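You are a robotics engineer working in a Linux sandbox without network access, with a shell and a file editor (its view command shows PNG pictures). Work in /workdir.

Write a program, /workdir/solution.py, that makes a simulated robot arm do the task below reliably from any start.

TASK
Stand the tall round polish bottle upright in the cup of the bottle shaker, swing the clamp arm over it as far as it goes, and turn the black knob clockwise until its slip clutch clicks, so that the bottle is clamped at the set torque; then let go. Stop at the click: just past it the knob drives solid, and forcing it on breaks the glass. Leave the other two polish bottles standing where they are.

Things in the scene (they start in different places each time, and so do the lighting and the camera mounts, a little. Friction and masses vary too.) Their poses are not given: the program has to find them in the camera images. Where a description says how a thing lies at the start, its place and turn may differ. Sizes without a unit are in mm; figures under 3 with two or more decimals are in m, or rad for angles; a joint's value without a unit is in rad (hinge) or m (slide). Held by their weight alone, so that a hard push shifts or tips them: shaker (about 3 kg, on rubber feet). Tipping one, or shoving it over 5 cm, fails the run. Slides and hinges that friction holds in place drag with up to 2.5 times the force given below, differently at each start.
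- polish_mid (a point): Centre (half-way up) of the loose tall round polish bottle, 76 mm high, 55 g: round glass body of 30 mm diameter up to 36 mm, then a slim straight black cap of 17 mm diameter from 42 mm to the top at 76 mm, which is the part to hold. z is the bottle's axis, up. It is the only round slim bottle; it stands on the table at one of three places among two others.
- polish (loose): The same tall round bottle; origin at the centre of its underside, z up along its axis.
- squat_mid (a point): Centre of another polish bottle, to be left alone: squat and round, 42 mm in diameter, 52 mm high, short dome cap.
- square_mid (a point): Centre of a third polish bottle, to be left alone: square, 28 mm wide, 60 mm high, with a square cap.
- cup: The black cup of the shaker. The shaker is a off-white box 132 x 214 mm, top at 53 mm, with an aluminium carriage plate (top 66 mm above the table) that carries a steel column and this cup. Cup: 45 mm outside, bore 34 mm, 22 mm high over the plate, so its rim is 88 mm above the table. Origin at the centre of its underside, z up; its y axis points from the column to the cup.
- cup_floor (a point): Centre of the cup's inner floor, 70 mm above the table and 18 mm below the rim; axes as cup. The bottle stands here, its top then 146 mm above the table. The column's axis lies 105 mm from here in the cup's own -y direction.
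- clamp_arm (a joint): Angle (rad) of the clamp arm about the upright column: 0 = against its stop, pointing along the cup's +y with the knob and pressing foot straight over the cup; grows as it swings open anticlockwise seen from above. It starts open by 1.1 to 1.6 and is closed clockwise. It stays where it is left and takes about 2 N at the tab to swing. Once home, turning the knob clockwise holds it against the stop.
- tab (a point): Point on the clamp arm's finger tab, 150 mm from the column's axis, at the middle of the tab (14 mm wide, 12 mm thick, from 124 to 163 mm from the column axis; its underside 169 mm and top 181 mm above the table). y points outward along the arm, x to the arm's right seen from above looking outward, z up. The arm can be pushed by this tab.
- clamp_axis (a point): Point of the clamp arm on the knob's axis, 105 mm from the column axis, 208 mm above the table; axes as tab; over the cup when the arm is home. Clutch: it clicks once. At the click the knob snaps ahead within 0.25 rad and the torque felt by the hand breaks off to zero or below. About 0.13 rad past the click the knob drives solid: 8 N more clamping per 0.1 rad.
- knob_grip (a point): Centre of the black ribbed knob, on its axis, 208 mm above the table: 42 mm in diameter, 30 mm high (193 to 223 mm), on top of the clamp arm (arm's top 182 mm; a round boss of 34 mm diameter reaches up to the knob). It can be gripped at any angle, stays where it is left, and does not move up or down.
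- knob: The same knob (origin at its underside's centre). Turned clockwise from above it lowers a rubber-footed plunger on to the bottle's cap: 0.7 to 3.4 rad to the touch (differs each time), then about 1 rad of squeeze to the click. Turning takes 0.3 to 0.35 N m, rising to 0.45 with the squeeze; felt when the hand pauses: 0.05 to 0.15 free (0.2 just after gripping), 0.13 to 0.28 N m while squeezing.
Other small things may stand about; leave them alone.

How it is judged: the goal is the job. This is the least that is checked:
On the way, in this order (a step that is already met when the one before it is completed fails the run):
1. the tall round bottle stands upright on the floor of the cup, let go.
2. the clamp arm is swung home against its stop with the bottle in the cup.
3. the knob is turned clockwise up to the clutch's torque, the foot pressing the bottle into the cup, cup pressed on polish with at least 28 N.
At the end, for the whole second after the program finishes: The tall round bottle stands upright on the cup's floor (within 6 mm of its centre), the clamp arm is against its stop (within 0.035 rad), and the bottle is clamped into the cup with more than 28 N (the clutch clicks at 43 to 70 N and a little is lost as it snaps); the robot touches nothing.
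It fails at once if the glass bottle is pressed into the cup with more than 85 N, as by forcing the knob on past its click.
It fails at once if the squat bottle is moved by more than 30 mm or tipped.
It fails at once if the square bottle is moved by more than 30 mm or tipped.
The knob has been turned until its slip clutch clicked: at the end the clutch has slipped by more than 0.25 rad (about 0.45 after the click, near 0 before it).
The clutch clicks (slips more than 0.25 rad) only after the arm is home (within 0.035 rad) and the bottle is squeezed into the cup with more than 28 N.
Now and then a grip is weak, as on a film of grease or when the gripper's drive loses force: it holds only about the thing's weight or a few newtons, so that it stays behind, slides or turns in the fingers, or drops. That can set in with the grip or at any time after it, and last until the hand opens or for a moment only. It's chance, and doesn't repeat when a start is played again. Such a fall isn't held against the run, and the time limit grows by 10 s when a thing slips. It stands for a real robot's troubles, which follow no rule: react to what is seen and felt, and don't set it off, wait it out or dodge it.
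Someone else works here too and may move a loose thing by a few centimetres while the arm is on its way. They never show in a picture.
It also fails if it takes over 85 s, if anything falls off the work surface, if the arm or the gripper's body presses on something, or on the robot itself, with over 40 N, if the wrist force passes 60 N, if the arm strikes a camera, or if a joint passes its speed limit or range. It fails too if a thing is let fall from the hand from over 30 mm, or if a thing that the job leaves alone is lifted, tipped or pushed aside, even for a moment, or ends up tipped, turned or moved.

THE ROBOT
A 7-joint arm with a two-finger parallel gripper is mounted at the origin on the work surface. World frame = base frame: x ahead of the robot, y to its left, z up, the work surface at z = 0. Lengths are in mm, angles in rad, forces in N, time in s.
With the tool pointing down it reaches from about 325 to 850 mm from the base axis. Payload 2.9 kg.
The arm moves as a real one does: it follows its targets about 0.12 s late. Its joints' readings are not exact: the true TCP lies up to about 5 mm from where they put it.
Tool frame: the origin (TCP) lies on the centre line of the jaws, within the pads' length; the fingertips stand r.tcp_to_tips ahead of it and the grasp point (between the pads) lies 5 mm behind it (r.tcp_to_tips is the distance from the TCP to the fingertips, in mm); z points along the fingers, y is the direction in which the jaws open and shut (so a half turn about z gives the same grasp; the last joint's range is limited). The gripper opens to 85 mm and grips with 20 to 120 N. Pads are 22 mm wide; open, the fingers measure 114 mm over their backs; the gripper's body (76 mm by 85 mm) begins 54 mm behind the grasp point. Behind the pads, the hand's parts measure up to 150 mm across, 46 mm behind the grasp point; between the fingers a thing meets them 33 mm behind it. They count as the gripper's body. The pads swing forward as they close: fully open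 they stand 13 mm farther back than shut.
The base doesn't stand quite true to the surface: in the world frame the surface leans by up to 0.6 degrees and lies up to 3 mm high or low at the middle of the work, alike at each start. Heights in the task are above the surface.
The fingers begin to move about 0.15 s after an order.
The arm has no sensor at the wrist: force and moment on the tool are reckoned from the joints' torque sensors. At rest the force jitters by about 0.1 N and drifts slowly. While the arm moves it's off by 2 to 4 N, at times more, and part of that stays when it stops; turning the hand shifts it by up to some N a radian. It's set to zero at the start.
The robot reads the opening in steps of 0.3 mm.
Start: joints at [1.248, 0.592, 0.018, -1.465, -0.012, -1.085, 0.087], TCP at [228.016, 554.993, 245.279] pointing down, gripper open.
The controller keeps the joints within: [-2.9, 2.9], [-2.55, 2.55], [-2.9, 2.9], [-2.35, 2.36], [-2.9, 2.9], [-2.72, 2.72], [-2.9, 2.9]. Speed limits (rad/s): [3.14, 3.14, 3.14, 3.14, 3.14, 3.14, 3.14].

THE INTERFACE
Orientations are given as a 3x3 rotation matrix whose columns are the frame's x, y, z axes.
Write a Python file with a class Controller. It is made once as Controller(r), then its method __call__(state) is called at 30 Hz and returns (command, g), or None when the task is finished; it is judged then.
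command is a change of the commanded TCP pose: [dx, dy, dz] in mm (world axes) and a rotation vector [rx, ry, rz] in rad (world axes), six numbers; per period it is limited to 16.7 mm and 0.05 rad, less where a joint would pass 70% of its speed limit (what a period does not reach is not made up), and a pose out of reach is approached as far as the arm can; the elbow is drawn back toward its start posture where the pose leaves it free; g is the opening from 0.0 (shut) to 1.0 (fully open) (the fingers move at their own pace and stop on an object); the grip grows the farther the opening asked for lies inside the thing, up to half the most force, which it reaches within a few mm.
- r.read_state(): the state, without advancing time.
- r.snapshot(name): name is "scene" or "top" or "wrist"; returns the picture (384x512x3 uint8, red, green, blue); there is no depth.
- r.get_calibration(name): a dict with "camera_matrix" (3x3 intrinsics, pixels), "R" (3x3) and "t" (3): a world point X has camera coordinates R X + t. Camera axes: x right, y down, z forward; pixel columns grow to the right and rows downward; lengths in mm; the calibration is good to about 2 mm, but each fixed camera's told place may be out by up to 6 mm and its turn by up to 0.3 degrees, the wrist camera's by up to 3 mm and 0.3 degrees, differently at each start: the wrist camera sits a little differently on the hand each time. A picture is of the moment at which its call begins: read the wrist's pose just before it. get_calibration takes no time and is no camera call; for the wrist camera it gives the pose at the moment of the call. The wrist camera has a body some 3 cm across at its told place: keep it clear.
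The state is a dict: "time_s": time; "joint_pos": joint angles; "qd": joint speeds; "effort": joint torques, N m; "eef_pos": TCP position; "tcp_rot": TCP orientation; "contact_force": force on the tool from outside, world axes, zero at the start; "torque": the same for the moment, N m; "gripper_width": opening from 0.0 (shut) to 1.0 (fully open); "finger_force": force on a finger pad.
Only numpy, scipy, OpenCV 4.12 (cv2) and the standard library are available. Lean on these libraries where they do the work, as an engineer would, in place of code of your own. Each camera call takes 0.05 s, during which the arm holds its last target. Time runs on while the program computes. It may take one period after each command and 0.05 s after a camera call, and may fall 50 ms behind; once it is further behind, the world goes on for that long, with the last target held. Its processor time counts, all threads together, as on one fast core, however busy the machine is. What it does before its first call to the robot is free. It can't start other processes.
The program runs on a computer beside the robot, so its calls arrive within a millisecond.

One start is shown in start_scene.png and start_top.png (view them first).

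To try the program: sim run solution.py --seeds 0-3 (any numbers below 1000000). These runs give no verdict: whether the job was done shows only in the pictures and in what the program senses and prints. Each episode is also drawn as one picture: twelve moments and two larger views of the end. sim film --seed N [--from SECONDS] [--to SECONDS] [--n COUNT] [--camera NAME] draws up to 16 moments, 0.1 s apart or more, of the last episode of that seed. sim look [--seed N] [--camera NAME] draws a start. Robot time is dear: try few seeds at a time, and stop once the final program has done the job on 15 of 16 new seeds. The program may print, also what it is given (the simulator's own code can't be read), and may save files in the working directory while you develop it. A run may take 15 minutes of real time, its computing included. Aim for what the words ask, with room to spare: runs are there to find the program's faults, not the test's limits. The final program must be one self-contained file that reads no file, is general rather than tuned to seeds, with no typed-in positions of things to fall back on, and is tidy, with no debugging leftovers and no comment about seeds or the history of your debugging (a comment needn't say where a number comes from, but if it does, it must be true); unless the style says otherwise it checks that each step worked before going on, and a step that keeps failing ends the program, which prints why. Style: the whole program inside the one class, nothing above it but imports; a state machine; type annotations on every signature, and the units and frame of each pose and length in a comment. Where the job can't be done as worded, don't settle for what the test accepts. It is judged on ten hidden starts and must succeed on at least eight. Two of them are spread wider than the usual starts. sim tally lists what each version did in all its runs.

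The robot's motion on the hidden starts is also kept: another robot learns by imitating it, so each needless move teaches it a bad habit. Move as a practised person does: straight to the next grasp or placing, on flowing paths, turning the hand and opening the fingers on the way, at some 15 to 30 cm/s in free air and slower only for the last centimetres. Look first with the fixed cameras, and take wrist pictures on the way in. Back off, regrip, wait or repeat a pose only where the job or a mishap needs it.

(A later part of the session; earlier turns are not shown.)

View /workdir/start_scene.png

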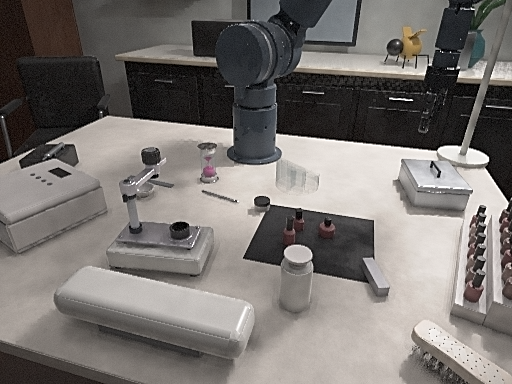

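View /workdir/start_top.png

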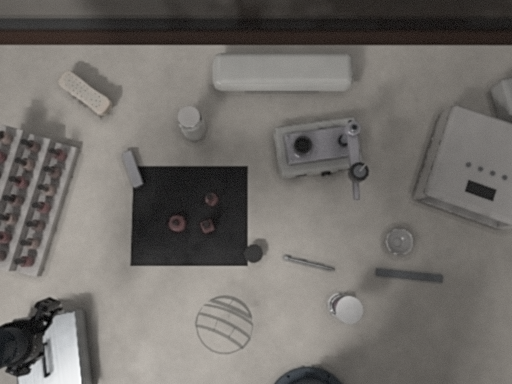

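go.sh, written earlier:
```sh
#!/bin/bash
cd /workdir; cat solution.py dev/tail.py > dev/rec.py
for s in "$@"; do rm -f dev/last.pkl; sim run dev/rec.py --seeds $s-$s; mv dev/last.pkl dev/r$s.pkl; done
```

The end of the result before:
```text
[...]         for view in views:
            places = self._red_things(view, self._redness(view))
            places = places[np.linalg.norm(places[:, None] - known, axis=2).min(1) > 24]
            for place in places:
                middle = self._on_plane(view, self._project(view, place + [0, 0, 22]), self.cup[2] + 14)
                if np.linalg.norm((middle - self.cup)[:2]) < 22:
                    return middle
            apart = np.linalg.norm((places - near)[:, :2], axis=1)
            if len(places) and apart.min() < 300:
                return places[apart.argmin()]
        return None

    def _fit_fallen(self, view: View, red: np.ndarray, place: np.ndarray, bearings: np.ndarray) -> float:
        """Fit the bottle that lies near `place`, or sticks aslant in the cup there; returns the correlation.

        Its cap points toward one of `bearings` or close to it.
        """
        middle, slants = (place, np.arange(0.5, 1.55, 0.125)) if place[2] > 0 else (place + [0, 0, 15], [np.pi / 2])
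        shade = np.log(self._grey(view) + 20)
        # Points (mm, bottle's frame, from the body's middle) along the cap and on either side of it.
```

```bash
cd /workdir; md5sum solution.py; sim run solution.py --seeds 300-303 2>&1 | tail -50
```

```text
7c39db171449070e1d85cc907110f2b3  solution.py
seed 300: ran (22.02 s, 0.11 s of it while the program computed)
  peaks (forces smoothed over 0.04 s; joint_speed as a share of its limit): {'wrist_N': 14.94, 'joint_speed': 0.42}; upsets: ['polish was moved 15 mm at 1.7 s']
  printed:
    done: the clutch clicked after 2.0 rad
seed 301: ran (22.95 s)
  peaks (forces smoothed over 0.04 s; joint_speed as a share of its limit): {'wrist_N': 22.91, 'joint_speed': 0.55}; upsets: ['polish was moved 23 mm at 1.6 s']
  printed:
    done: the clutch clicked after 2.3 rad
seed 302: ran (24.09 s, 0.11 s of it while the program computed)
  peaks (forces smoothed over 0.04 s; joint_speed as a share of its limit): {'wrist_N': 19.43, 'joint_speed': 0.39}; upsets: ['polish was moved 35 mm at 1.6 s']
  printed:
    done: the clutch clicked after 3.5 rad
seed 303: ran (24.72 s, 0.07 s of it while the program computed)
  peaks (forces smoothed over 0.04 s; joint_speed as a share of its limit): {'wrist_N': 13.41, 'joint_speed': 0.33}
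  printed:
    done: the clutch clicked after 3.9 rad
seed 300 drawn, picture: /workdir/pics/film_72_300.png
seed 301 drawn, picture: /workdir/pics/film_72_301.png
seed 302 drawn, picture: /workdir/pics/film_72_302.png
seed 303 drawn, picture: /workdir/pics/film_72_303.png
4 run
```

View /workdir/pics/film_72_302.png

```bash
cd /workdir; sim run solution.py --seeds 304-307 2>&1 | tail -50
```

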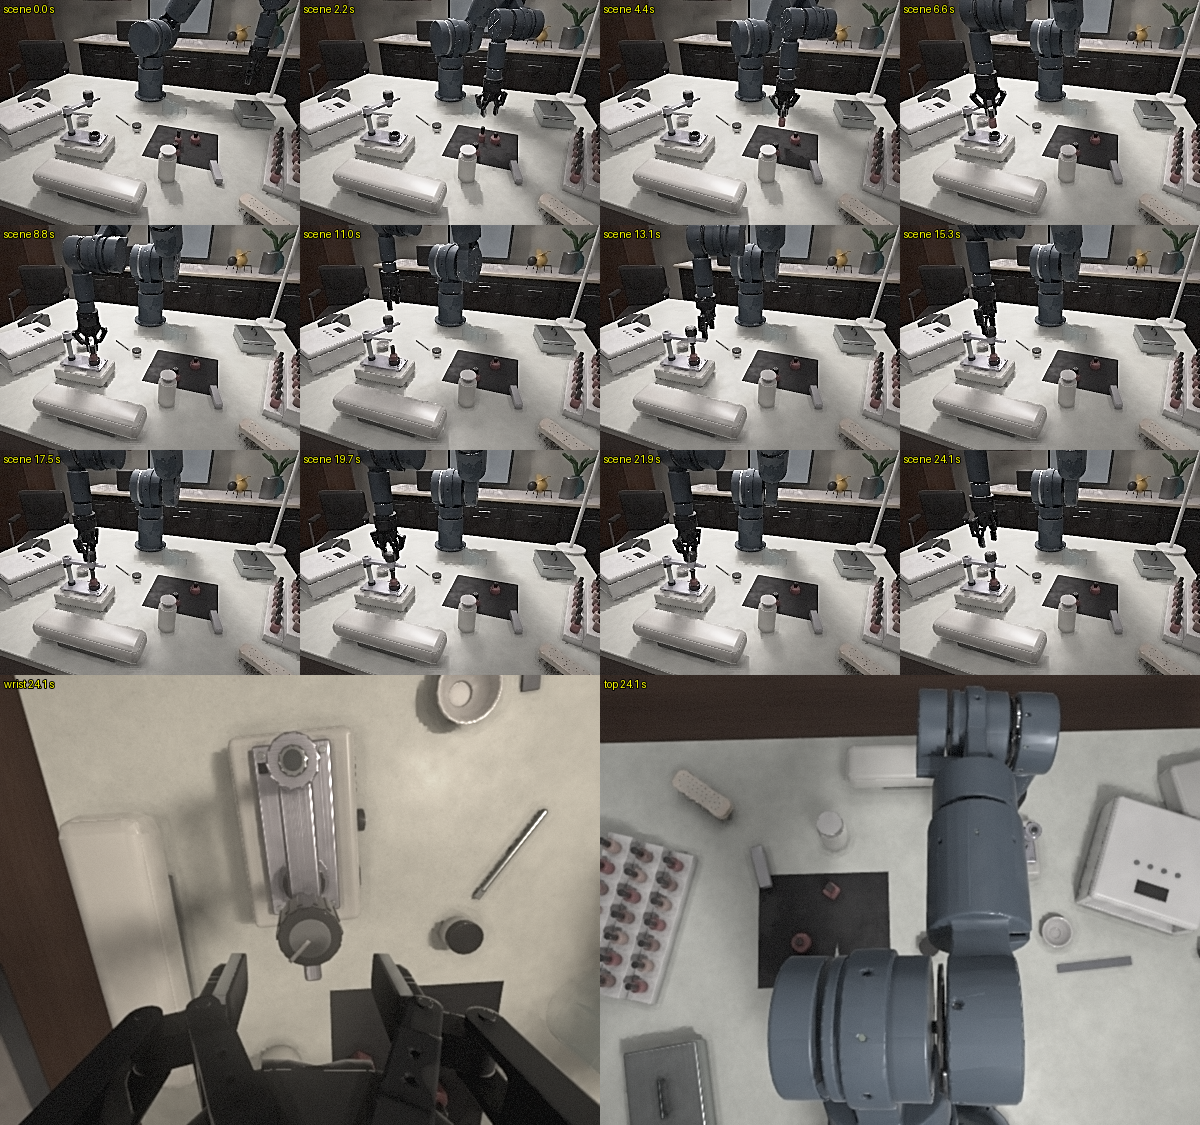

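```text
seed 304: ran (21.97 s, 0.07 s of it while the program computed)
  peaks (forces smoothed over 0.04 s; joint_speed as a share of its limit): {'wrist_N': 21.72, 'joint_speed': 0.38}
  printed:
    done: the clutch clicked after 2.0 rad
seed 305: ran (22.67 s, 0.19 s of it while the program computed)
  peaks (forces smoothed over 0.04 s; joint_speed as a share of its limit): {'wrist_N': 12.41, 'joint_speed': 0.46}; upsets: ['polish was moved 32 mm at 1.7 s']
  printed:
    done: the clutch clicked after 2.6 rad
seed 306: ran (22.43 s, 0.17 s of it while the program computed)
  peaks (forces smoothed over 0.04 s; joint_speed as a share of its limit): {'wrist_N': 22.43, 'joint_speed': 0.48}; upsets: ['polish was moved 31 mm at 1.4 s']
  printed:
    done: the clutch clicked after 1.9 rad
seed 307: ran (24.42 s, 0.06 s of it while the program computed)
  peaks (forces smoothed over 0.04 s; joint_speed as a share of its limit): {'wrist_N': 23.77, 'joint_speed': 0.44}
  printed:
    done: the clutch clicked after 4.0 rad
seed 304 drawn, picture: /workdir/pics/film_76_304.png
seed 305 drawn, picture: /workdir/pics/film_76_305.png
seed 306 drawn, picture: /workdir/pics/film_76_306.png
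seed 307 drawn, picture: /workdir/pics/film_76_307.png
4 run
```

```bash
cd /workdir; sim run solution.py --seeds 308-311 2>&1 | tail -50; sim run solution.py --seeds 312-315 2>&1 | tail -50
```

```text
seed 308: ran (24.84 s, 0.16 s of it while the program computed)
  peaks (forces smoothed over 0.04 s; joint_speed as a share of its limit): {'wrist_N': 18.15, 'joint_speed': 0.46}; upsets: ['polish was moved 21 mm at 1.2 s']
  printed:
    done: the clutch clicked after 4.0 rad
seed 309: ran (24.47 s, 0.19 s of it while the program computed)
  peaks (forces smoothed over 0.04 s; joint_speed as a share of its limit): {'wrist_N': 21.69, 'joint_speed': 0.33}
  printed:
    2.7 s: the bottle was not where expected; trying again
    done: the clutch clicked after 2.5 rad
seed 310: ran (23.73 s, 0.17 s of it while the program computed)
  peaks (forces smoothed over 0.04 s; joint_speed as a share of its limit): {'wrist_N': 22.19, 'joint_speed': 0.37}
  printed:
    done: the clutch clicked after 3.5 rad
seed 311: ran (73.1 s, 0.17 s of it while the program computed)
  peaks (forces smoothed over 0.04 s; joint_speed as a share of its limit): {'wrist_N': 20.39, 'joint_speed': 0.31}
  printed:
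    7.8 s: the bottle touched the rim
    10.4 s: the bottle touched the rim
    13.1 s: the bottle touched the rim
    15.7 s: the bottle touched the rim
    18.4 s: the bottle touched the rim
    19.0 s: the bottle does not go into the cup; trying again
    30.7 s: the bottle touched the rim
    33.3 s: the bottle touched the rim
    35.9 s: the bottle touched the rim
    38.6 s: the bottle touched the rim
    41.2 s: the bottle touched the rim
    41.9 s: the bottle does not go into the cup; trying again
    53.4 s: the bottle touched the rim
    56.0 s: the bottle touched the rim
    done: the clutch clicked after 2.1 rad
seed 308 drawn, picture: /workdir/pics/film_80_308.png
seed 309 drawn, picture: /workdir/pics/film_80_309.png
seed 310 drawn, picture: /workdir/pics/film_80_310.png
seed 311 drawn, picture: /workdir/pics/film_80_311.png
4 run
seed 312: ran (50.42 s, 0.22 s of it while the program computed)
  peaks (forces smoothed over 0.04 s; joint_speed as a share of its limit): {'wrist_N': 22.53, 'joint_speed': 0.27}; upsets: ['polish was moved 31 mm at 1.6 s']
  printed:
    8.0 s: the bottle touched the rim
    10.5 s: the bottle touched the rim
    13.0 s: the bottle touched the rim
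    15.6 s: the bottle touched the rim
    18.1 s: the bottle touched the rim
    18.7 s: the bottle does not go into the cup; trying again
    26.6 s: the bottle was not where expected; trying again
    done: the clutch clicked after 3.5 rad
seed 313: ran (23.72 s, 0.17 s of it while the program computed)
  peaks (forces smoothed over 0.04 s; joint_speed as a share of its limit): {'wrist_N': 19.0, 'joint_speed': 0.33}; upsets: ['polish was moved 16 mm at 1.3 s']
  printed:
    done: the clutch clicked after 3.3 rad
seed 314: ran (24.19 s, 0.06 s of it while the program computed)
  peaks (forces smoothed over 0.04 s; joint_speed as a share of its limit): {'wrist_N': 13.56, 'joint_speed': 0.43}; upsets: ['polish was moved 18 mm at 1.5 s']
  printed:
    done: the clutch clicked after 3.5 rad
seed 315: ran (23.28 s, 0.07 s of it while the program computed)
  peaks (forces smoothed over 0.04 s; joint_speed as a share of its limit): {'wrist_N': 23.58, 'joint_speed': 0.5}
  printed:
    done: the clutch clicked after 2.3 rad
seed 312 drawn, picture: /workdir/pics/film_84_312.png
seed 313 drawn, picture: /workdir/pics/film_84_313.png
seed 314 drawn, picture: /workdir/pics/film_84_314.png
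seed 315 drawn, picture: /workdir/pics/film_84_315.png
4 run
```

View /workdir/pics/film_80_311.png

View /workdir/pics/film_84_312.png

```bash
cd /workdir; sim film --seed 311 --from 5.5 --to 19 --n 16 --camera wrist; sim film --seed 312 --from 5.5 --to 19 --n 16 --camera wrist; sim tally | tail -15
```

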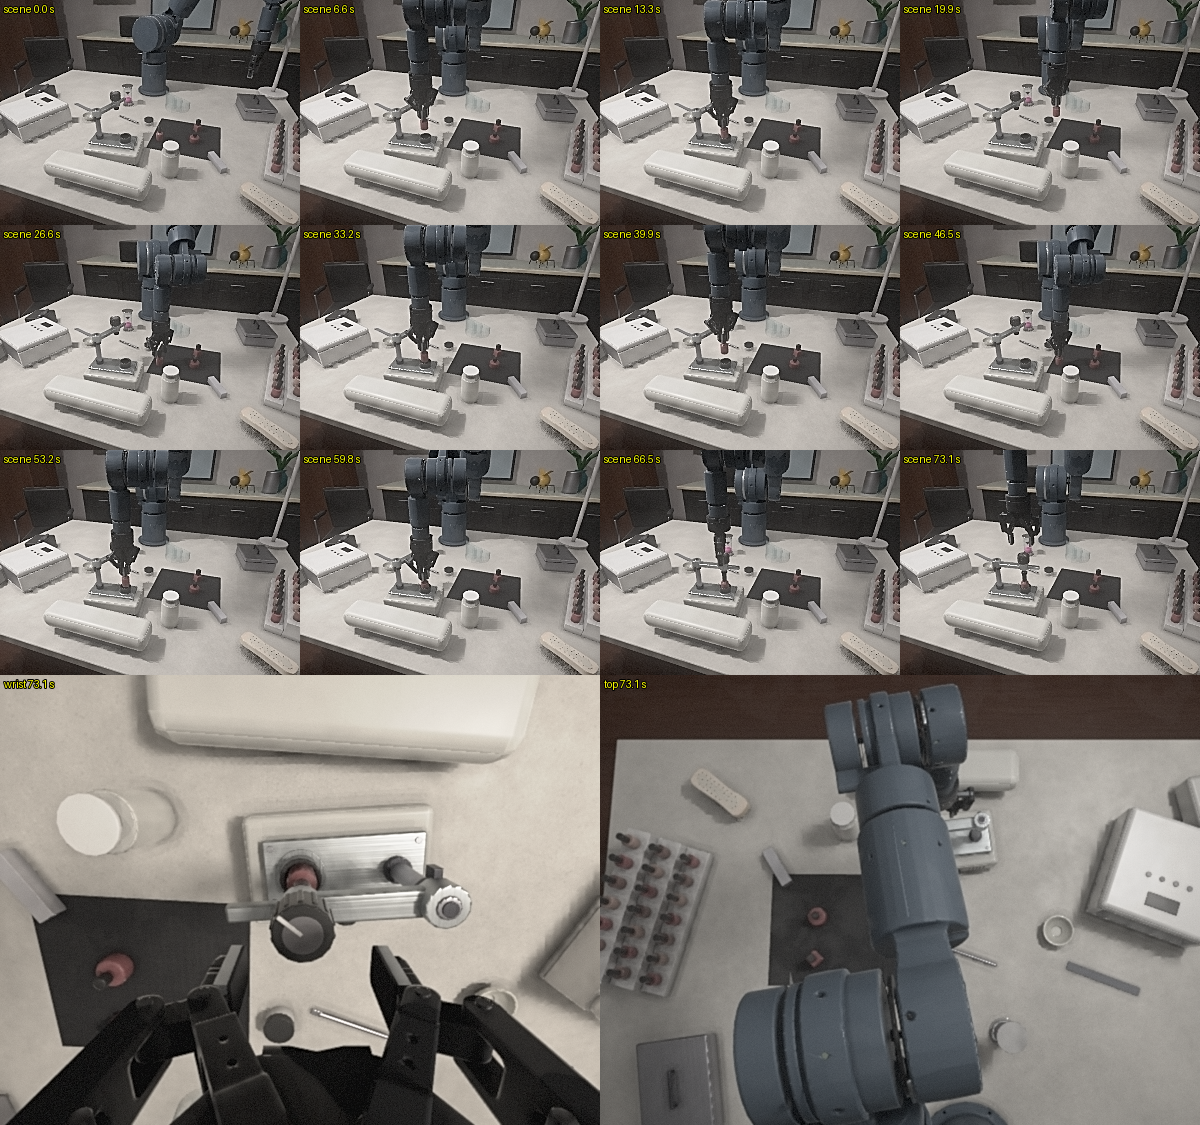

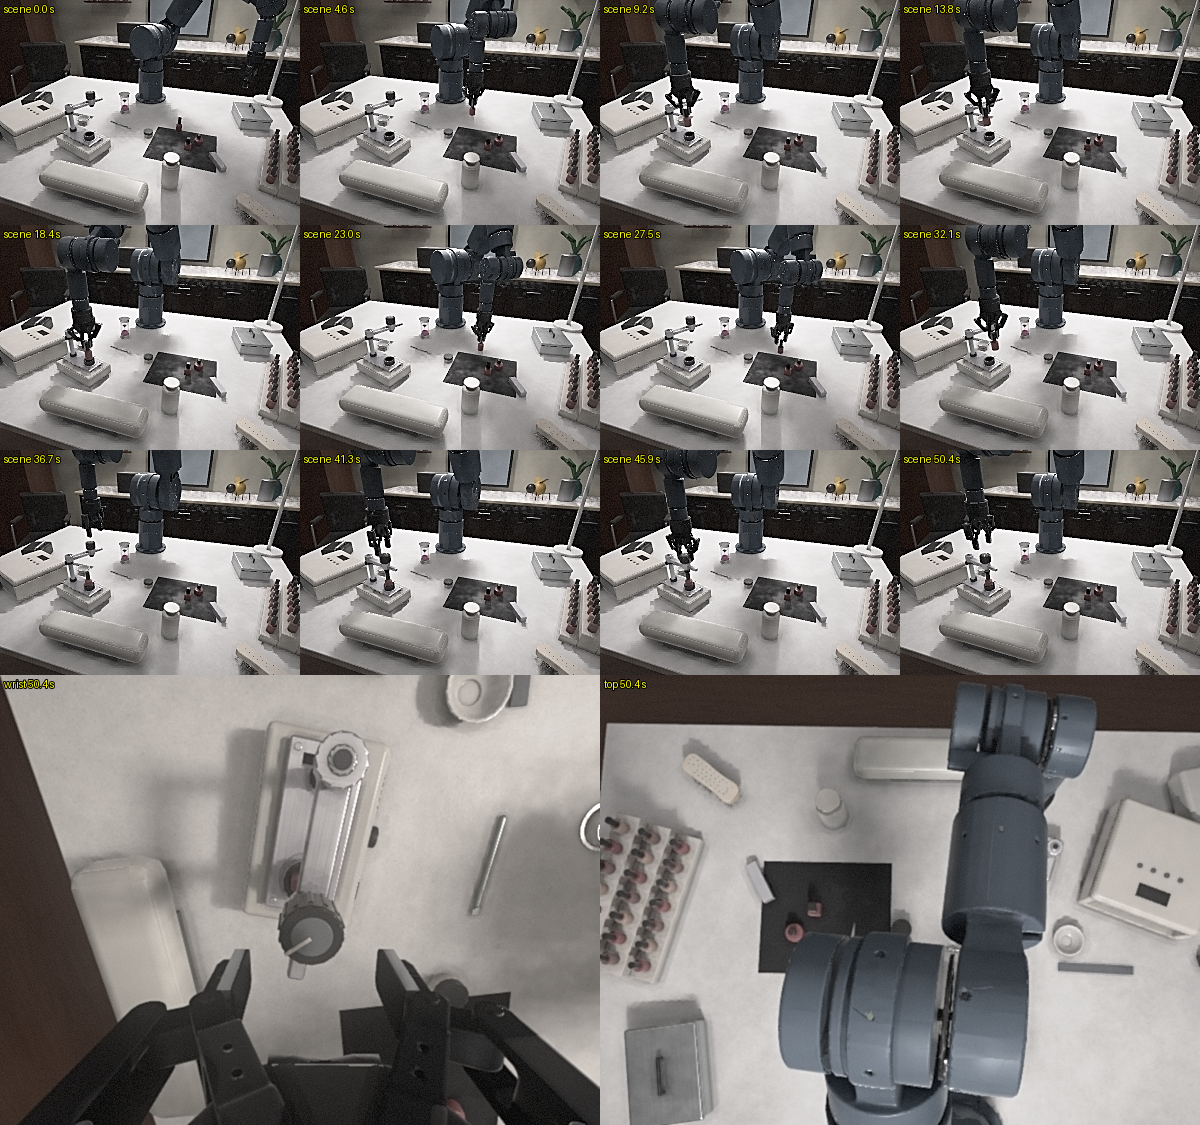

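```text
picture: /workdir/pics/part_3_311.png
picture: /workdir/pics/part_4_312.png
versions 1-11: 33 runs
version 12, dev/rec.py: 4 runs, on seeds 4,11-13; peak wrist force 23 N, highest fall 6 mm, largest shift of a thing to be left alone 0 mm
version 13, dev/rec.py: 2 runs, on seeds 10,14; peak wrist force 21 N, highest fall 90 mm, largest shift of a thing to be left alone 0 mm
version 14, dev/rec.py: 2 runs, on seeds 10,15; peak wrist force 14 N, highest fall 69 mm, largest shift of a thing to be left alone 0 mm
version 15, dev/rec.py: 2 runs, on seeds 10,15; peak wrist force 23 N, highest fall 69 mm, largest shift of a thing to be left alone 0 mm
version 16, solution.py: 4 runs, on seeds 100-103; peak wrist force 20 N, highest fall 0 mm, largest shift of a thing to be left alone 0 mm
version 17, dev/rec.py: 2 runs, on seeds 101-102; peak wrist force 24 N, highest fall 0 mm, largest shift of a thing to be left alone 0 mm
version 18, dev/rec.py: 5 runs, on seeds 10,13,100-102; peak wrist force 29 N, highest fall 0 mm, largest shift of a thing to be left alone 0 mm
version 19, dev/rec.py: 3 runs, on seeds 15,101-102; peak wrist force 24 N, highest fall 0 mm, largest shift of a thing to be left alone 0 mm
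version 20, dev/rec.py: 3 runs, on seeds 15,100,200; peak wrist force 24 N, highest fall 0 mm, largest shift of a thing to be left alone 0 mm
version 21, solution.py: 6 runs, on seeds 200-205; peak wrist force 26 N, highest fall 0 mm, largest shift of a thing to be left alone 0 mm
version 22, dev/rec.py: 2 runs, on seeds 203,205; peak wrist force 20 N, highest fall 0 mm, largest shift of a thing to be left alone 0 mm
version 23, solution.py as it stands: 16 runs, on seeds 300-315; peak wrist force 24 N, highest fall 0 mm, largest shift of a thing to be left alone 0 mm
```

View /workdir/pics/part_3_311.png

View /workdir/pics/part_4_312.png

```bash
cd /workdir; cat dev/go.sh dev/tt.py dev/h12.py; sed -n 826,858p solution.py; ls dev/*.pkl
```

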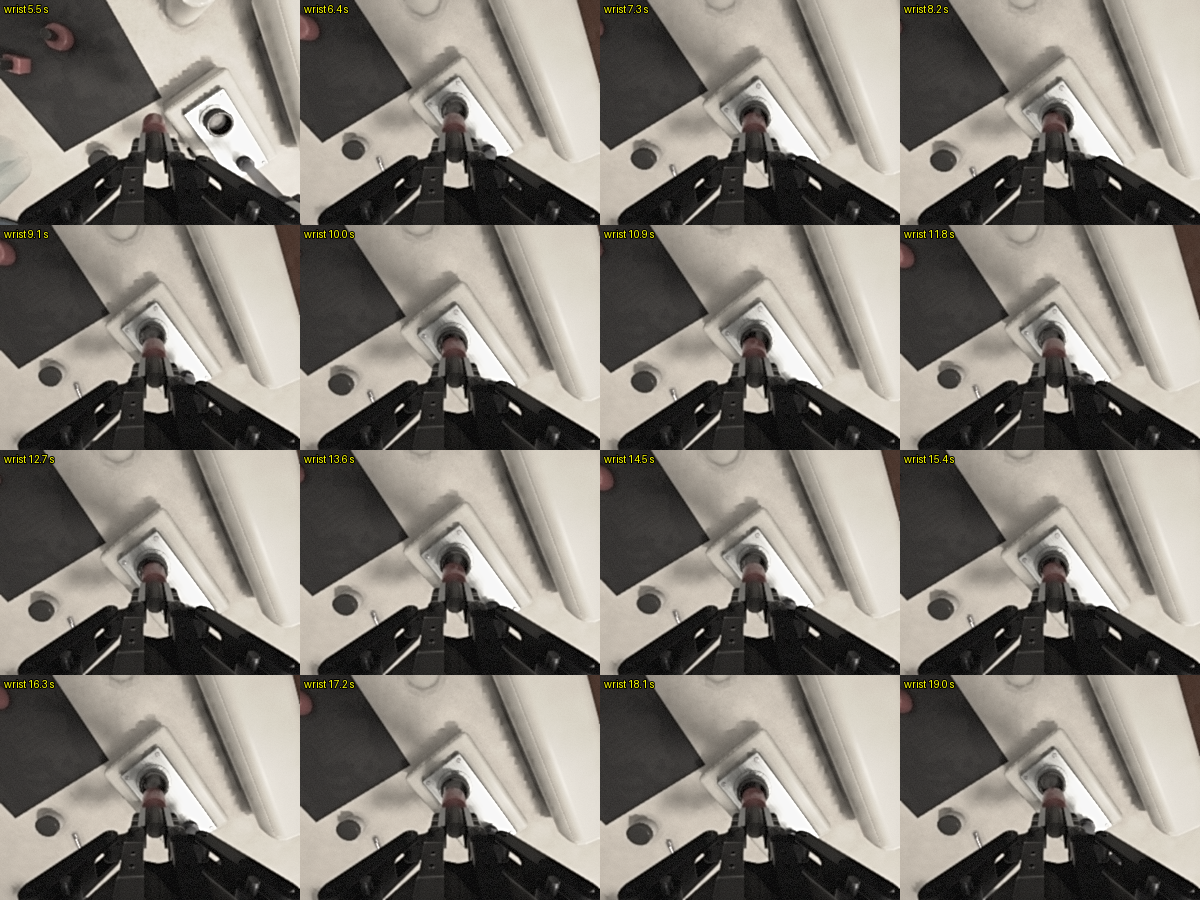

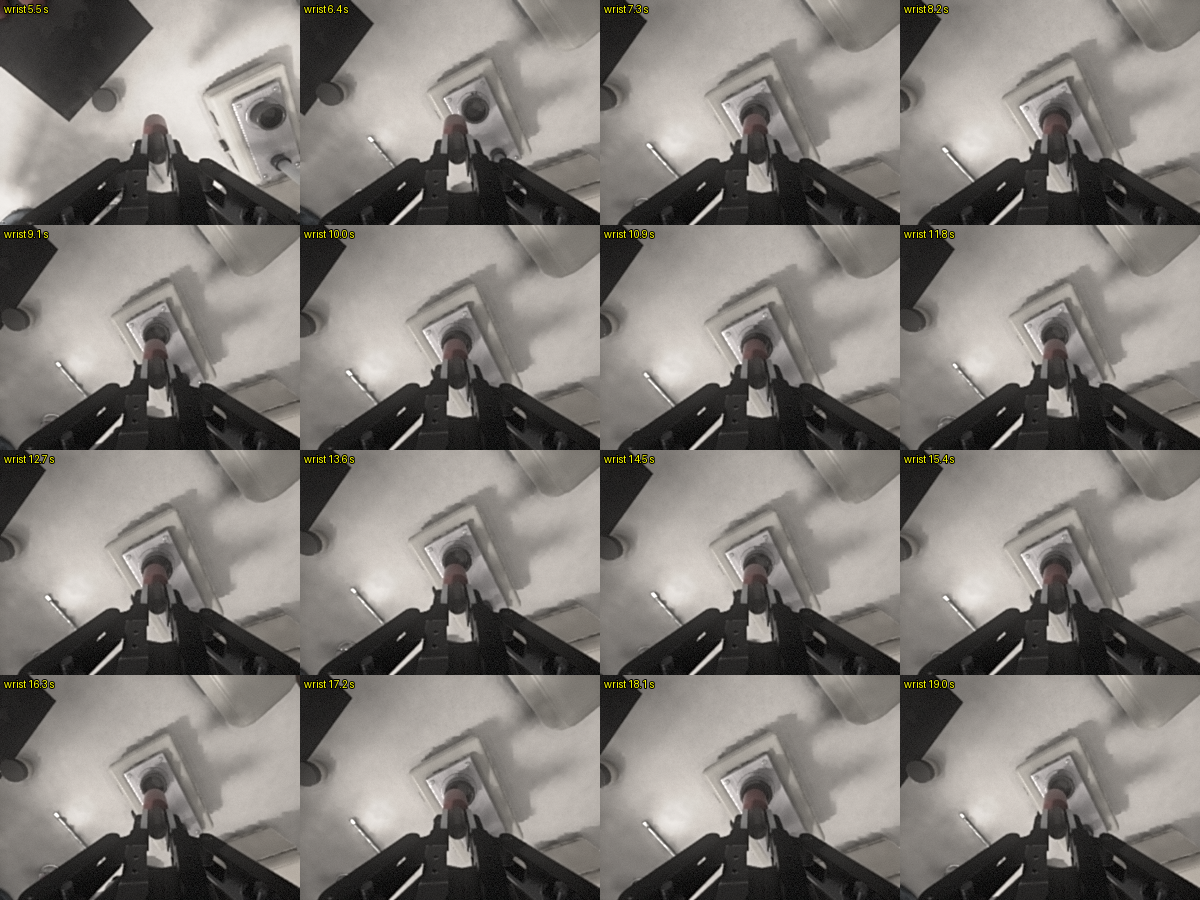

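```text
#!/bin/bash
cd /workdir; cat solution.py dev/tail.py > dev/rec.py
for s in "$@"; do rm -f dev/last.pkl; sim run dev/rec.py --seeds $s-$s; mv dev/last.pkl dev/r$s.pkl; done
import sys;from ld import *
np.set_printoptions(precision=1)
for n in sys.argv[1:]:
    log,_=load('r'+n);print(n,'mount',log[-1]['mount']);last=None
    for a,l in zip(log,log[1:]):
        if l['tag'] in('carry','insert') and (abs(l['cup']-a['cup']).max()>0 or l['shifts']!=a['shifts']) and l['time_s']<12: print(f"   {l['time_s']:.1f} cup",l['cup'],'held',l['held'],np.array(l['shifts']))
    L=[l for l in log if l['tag']=='insert']
    for i in range(8,len(L)-1):
        if L[i]['goal'][2]>L[i-1]['goal'][2]+.01 and L[i-1]['goal'][2]<L[i-2]['goal'][2] or i==len(L)-2:
            l=L[i];u=l['eef_pos']+l['tcp_rot']@l['held']-l['cup'];print(f"{l['time_s']:.1f} under",u,'tool',(l['tcp_rot'].T@u)[:2],'F',l['contact_force']-L[i-8]['contact_force'],'ff',round(l['finger_force']),'yaw',l['goal'][3].round(2),'cup',l['cup'],np.array(l['shifts']))
from off import *
import cv2
c,log,pics=ctl('r'+sys.argv[1]);ims=[]
for p in [p for p in pics if 4.4<p[3]['time_s']<12][:10]:
    l=[l for l in log if l['time_s']>p[3]['time_s']][0];f=l['cup'];v=view(c,p)
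    W=80;m=c._project(v,f);K=380/W;im=cv2.resize((255*(cv2.getRectSubPix(p[1][:,:,::-1].copy(),(W,W),tuple(m))/255)**.8).astype(np.uint8),(380,380),interpolation=cv2.INTER_CUBIC)
    for r in (17,22.25):
        for q in c._project(v,f+r*np.c_[c._unit(np.arange(24)*np.pi/12),np.zeros(24)]): cv2.circle(im,tuple(((q-m+W/2)*K).astype(int)),1,(0,255,0),-1)
    ims.append(cv2.putText(im,f"{p[3]['time_s']:.1f}",(5,20),0,.7,(0,255,255)))
ims+=[ims[0]*0]*(-len(ims)%5);cv2.imwrite('dev/m.png',np.vstack([np.hstack(ims[i:i+5]) for i in range(0,len(ims),5)]))
    # ---------------------------------------------------------------- the hand and the shaker in the pictures

    def _find_pads(self, view: View) -> np.ndarray:
        """The wrist camera's mounting error (mm, tool frame): where the open pads are seen, less where they are."""
        edges = (((9.7, 47.5, 1), (9.7, 44, 1)), ((8, 42.5, 1), (-8, 42.5, 1)), ((-9.7, 42.5, -3), (-9.7, 42.5, -21)))
        lines = [(np.linspace(a, b, 10) * [1, side, 1], side) for side in (-1, 1) for a, b in edges]
        points = np.vstack([line for line, _ in lines]) @ view["rot"].T
        along = np.vstack([-side * np.gradient(line, axis=0) for line, side in lines]) @ view["rot"].T
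        model = partial(np.add, points)
        place, share = self._fit_outline(view, self._grey(view), model, along, view["tcp"], (9, 5, 3), 1.8)
        error = view["rot"].T @ (place - view["tcp"])
        return error if share > 0.6 and abs(error).max() < 6 else np.zeros(3)

    def _dark_discs(self, view: View, z: float, inner: float, outer: float) -> np.ndarray:
        """For each cell at height z, how much darker it is `inner` mm away than `outer` mm away, all the way round."""
        cells = np.dstack([self.grid, np.full(self.grid.shape[:2], z)])
        plan = cv2.GaussianBlur(self._sample(np.log(self._grey(view) + 20), self._project(view, cells)), (0, 0), 0.8)
        contrast = [np.roll(plan, np.rint(outer / 2.5 * way).astype(int), (0, 1))
                    - np.roll(plan, np.rint(inner / 2.5 * way).astype(int), (0, 1))
                    for way in self._unit(np.arange(12) * np.pi / 6)]
        return np.mean(contrast, 0) - 0.6 * np.std(contrast, 0)

    def _find_shaker(self, top: View, scene: View) -> bool:
        """Cup and knob are two dark discs, the right way apart, on which both fixed cameras agree at their heights."""
        found = []
        for upper, middle in ((85, 80), (215, 208)):  # mm above the table
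            from_above = self._dark_discs(top, upper, 16.5, 29)
            from_aside = ndimage.maximum_filter(self._dark_discs(scene, middle, 12, 42), 9)
            peaks = (from_above == ndimage.maximum_filter(from_above, 13)) & (from_above > 0.03)
            agreed = np.minimum(from_above, from_aside) + 0.2 * (from_above + from_aside)
            found.append((self.grid[peaks], agreed[peaks]))
        (cups, cup_scores), (knobs, knob_scores) = found
        apart = np.linalg.norm(cups[:, None] - knobs, axis=2)
dev/r0.pkl
dev/r1.pkl
dev/r10.pkl
dev/r100.pkl
dev/r101.pkl
dev/r101k.pkl
dev/r102.pkl
dev/r102k.pkl
dev/r11.pkl
dev/r12.pkl
dev/r13.pkl
dev/r14.pkl
dev/r15.pkl
dev/r2.pkl
dev/r200.pkl
dev/r203.pkl
dev/r205.pkl
dev/r3.pkl
dev/r4.pkl
dev/r5.pkl
dev/r6.pkl
dev/r7.pkl
dev/r8.pkl
dev/r9.pkl
dev/s0.pkl
dev/s1.pkl
dev/s2.pkl
dev/s3.pkl
dev/s4.pkl
dev/s5.pkl
dev/s6.pkl
dev/s7.pkl
dev/survey.pkl
```

```bash
cd /workdir; python3 - <<'E'
import cv2,glob,numpy as np
T=[]
for s in range(300,316):
    im=cv2.imread(glob.glob(f'pics/film_*_{s}.png')[0])
    a=cv2.resize(im[450+55:450+185,900+35:900+205],(340,260),interpolation=cv2.INTER_CUBIC)
    b=cv2.resize(im[675:1035,80:520],(318,260),interpolation=cv2.INTER_AREA)
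    T.append(cv2.putText(np.hstack([a,b]),str(s),(4,20),0,.7,(0,255,255),2))
for k in (0,1):
    cv2.imwrite(f'dev/end{k}.png',np.vstack([np.hstack(T[8*k+i:8*k+i+2]) for i in range(0,8,2)]))
E
md5sum solution.py; awk 'length>120' solution.py | wc -l; grep -n -i -E 'dbg|seed|open\(.*["'"'"']' solution.py; python3 -m pyflakes solution.py 2>&1 | head -3
```

View /workdir/dev/end0.png

View /workdir/dev/end1.png

```text
7c39db171449070e1d85cc907110f2b3  solution.py
0
```

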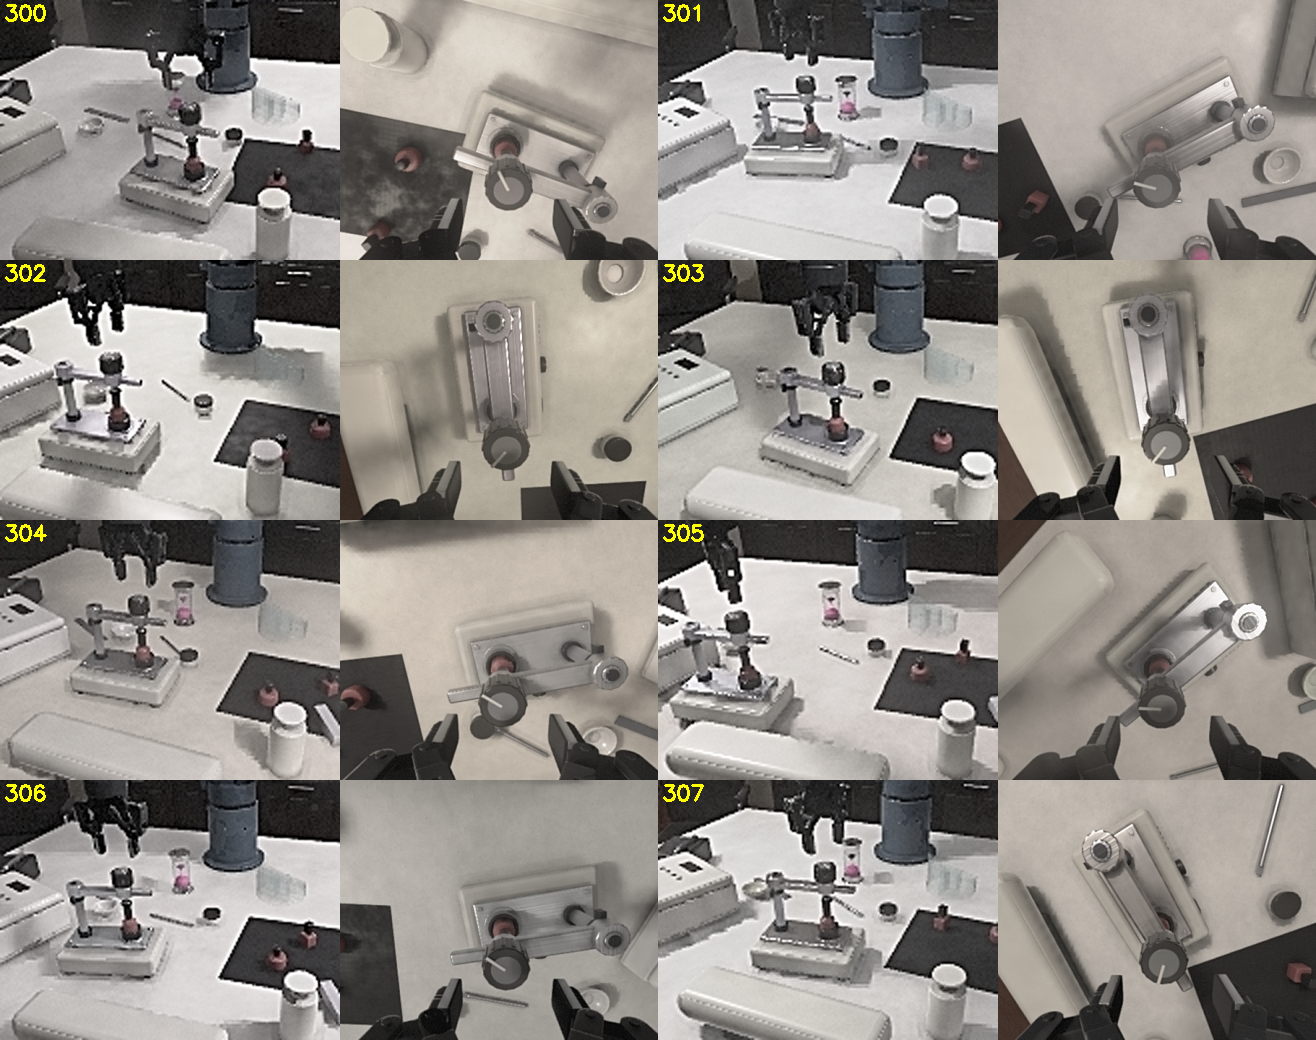

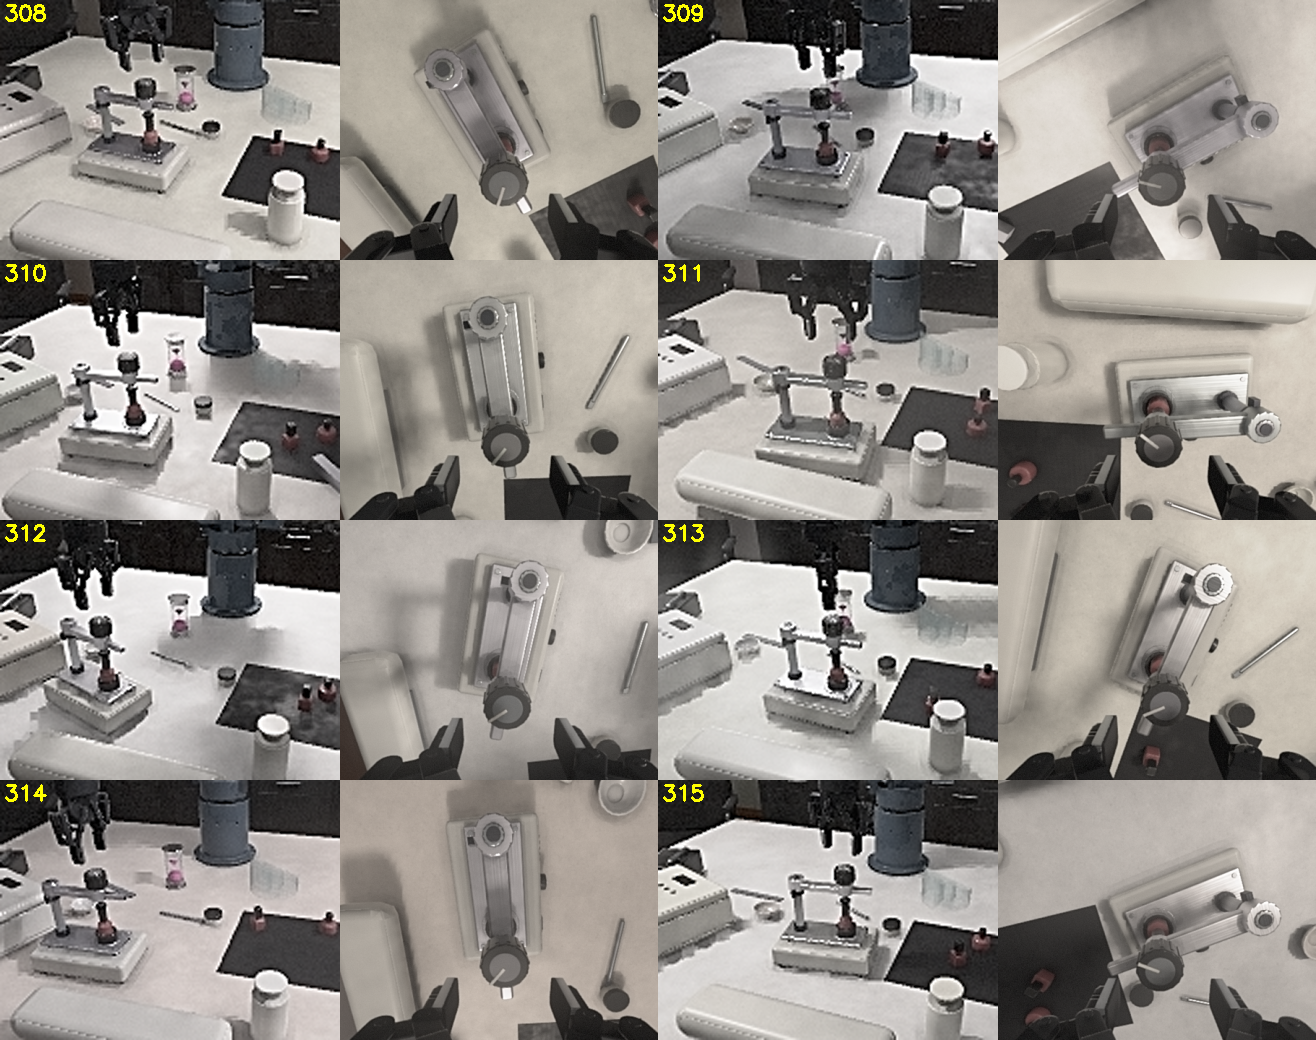

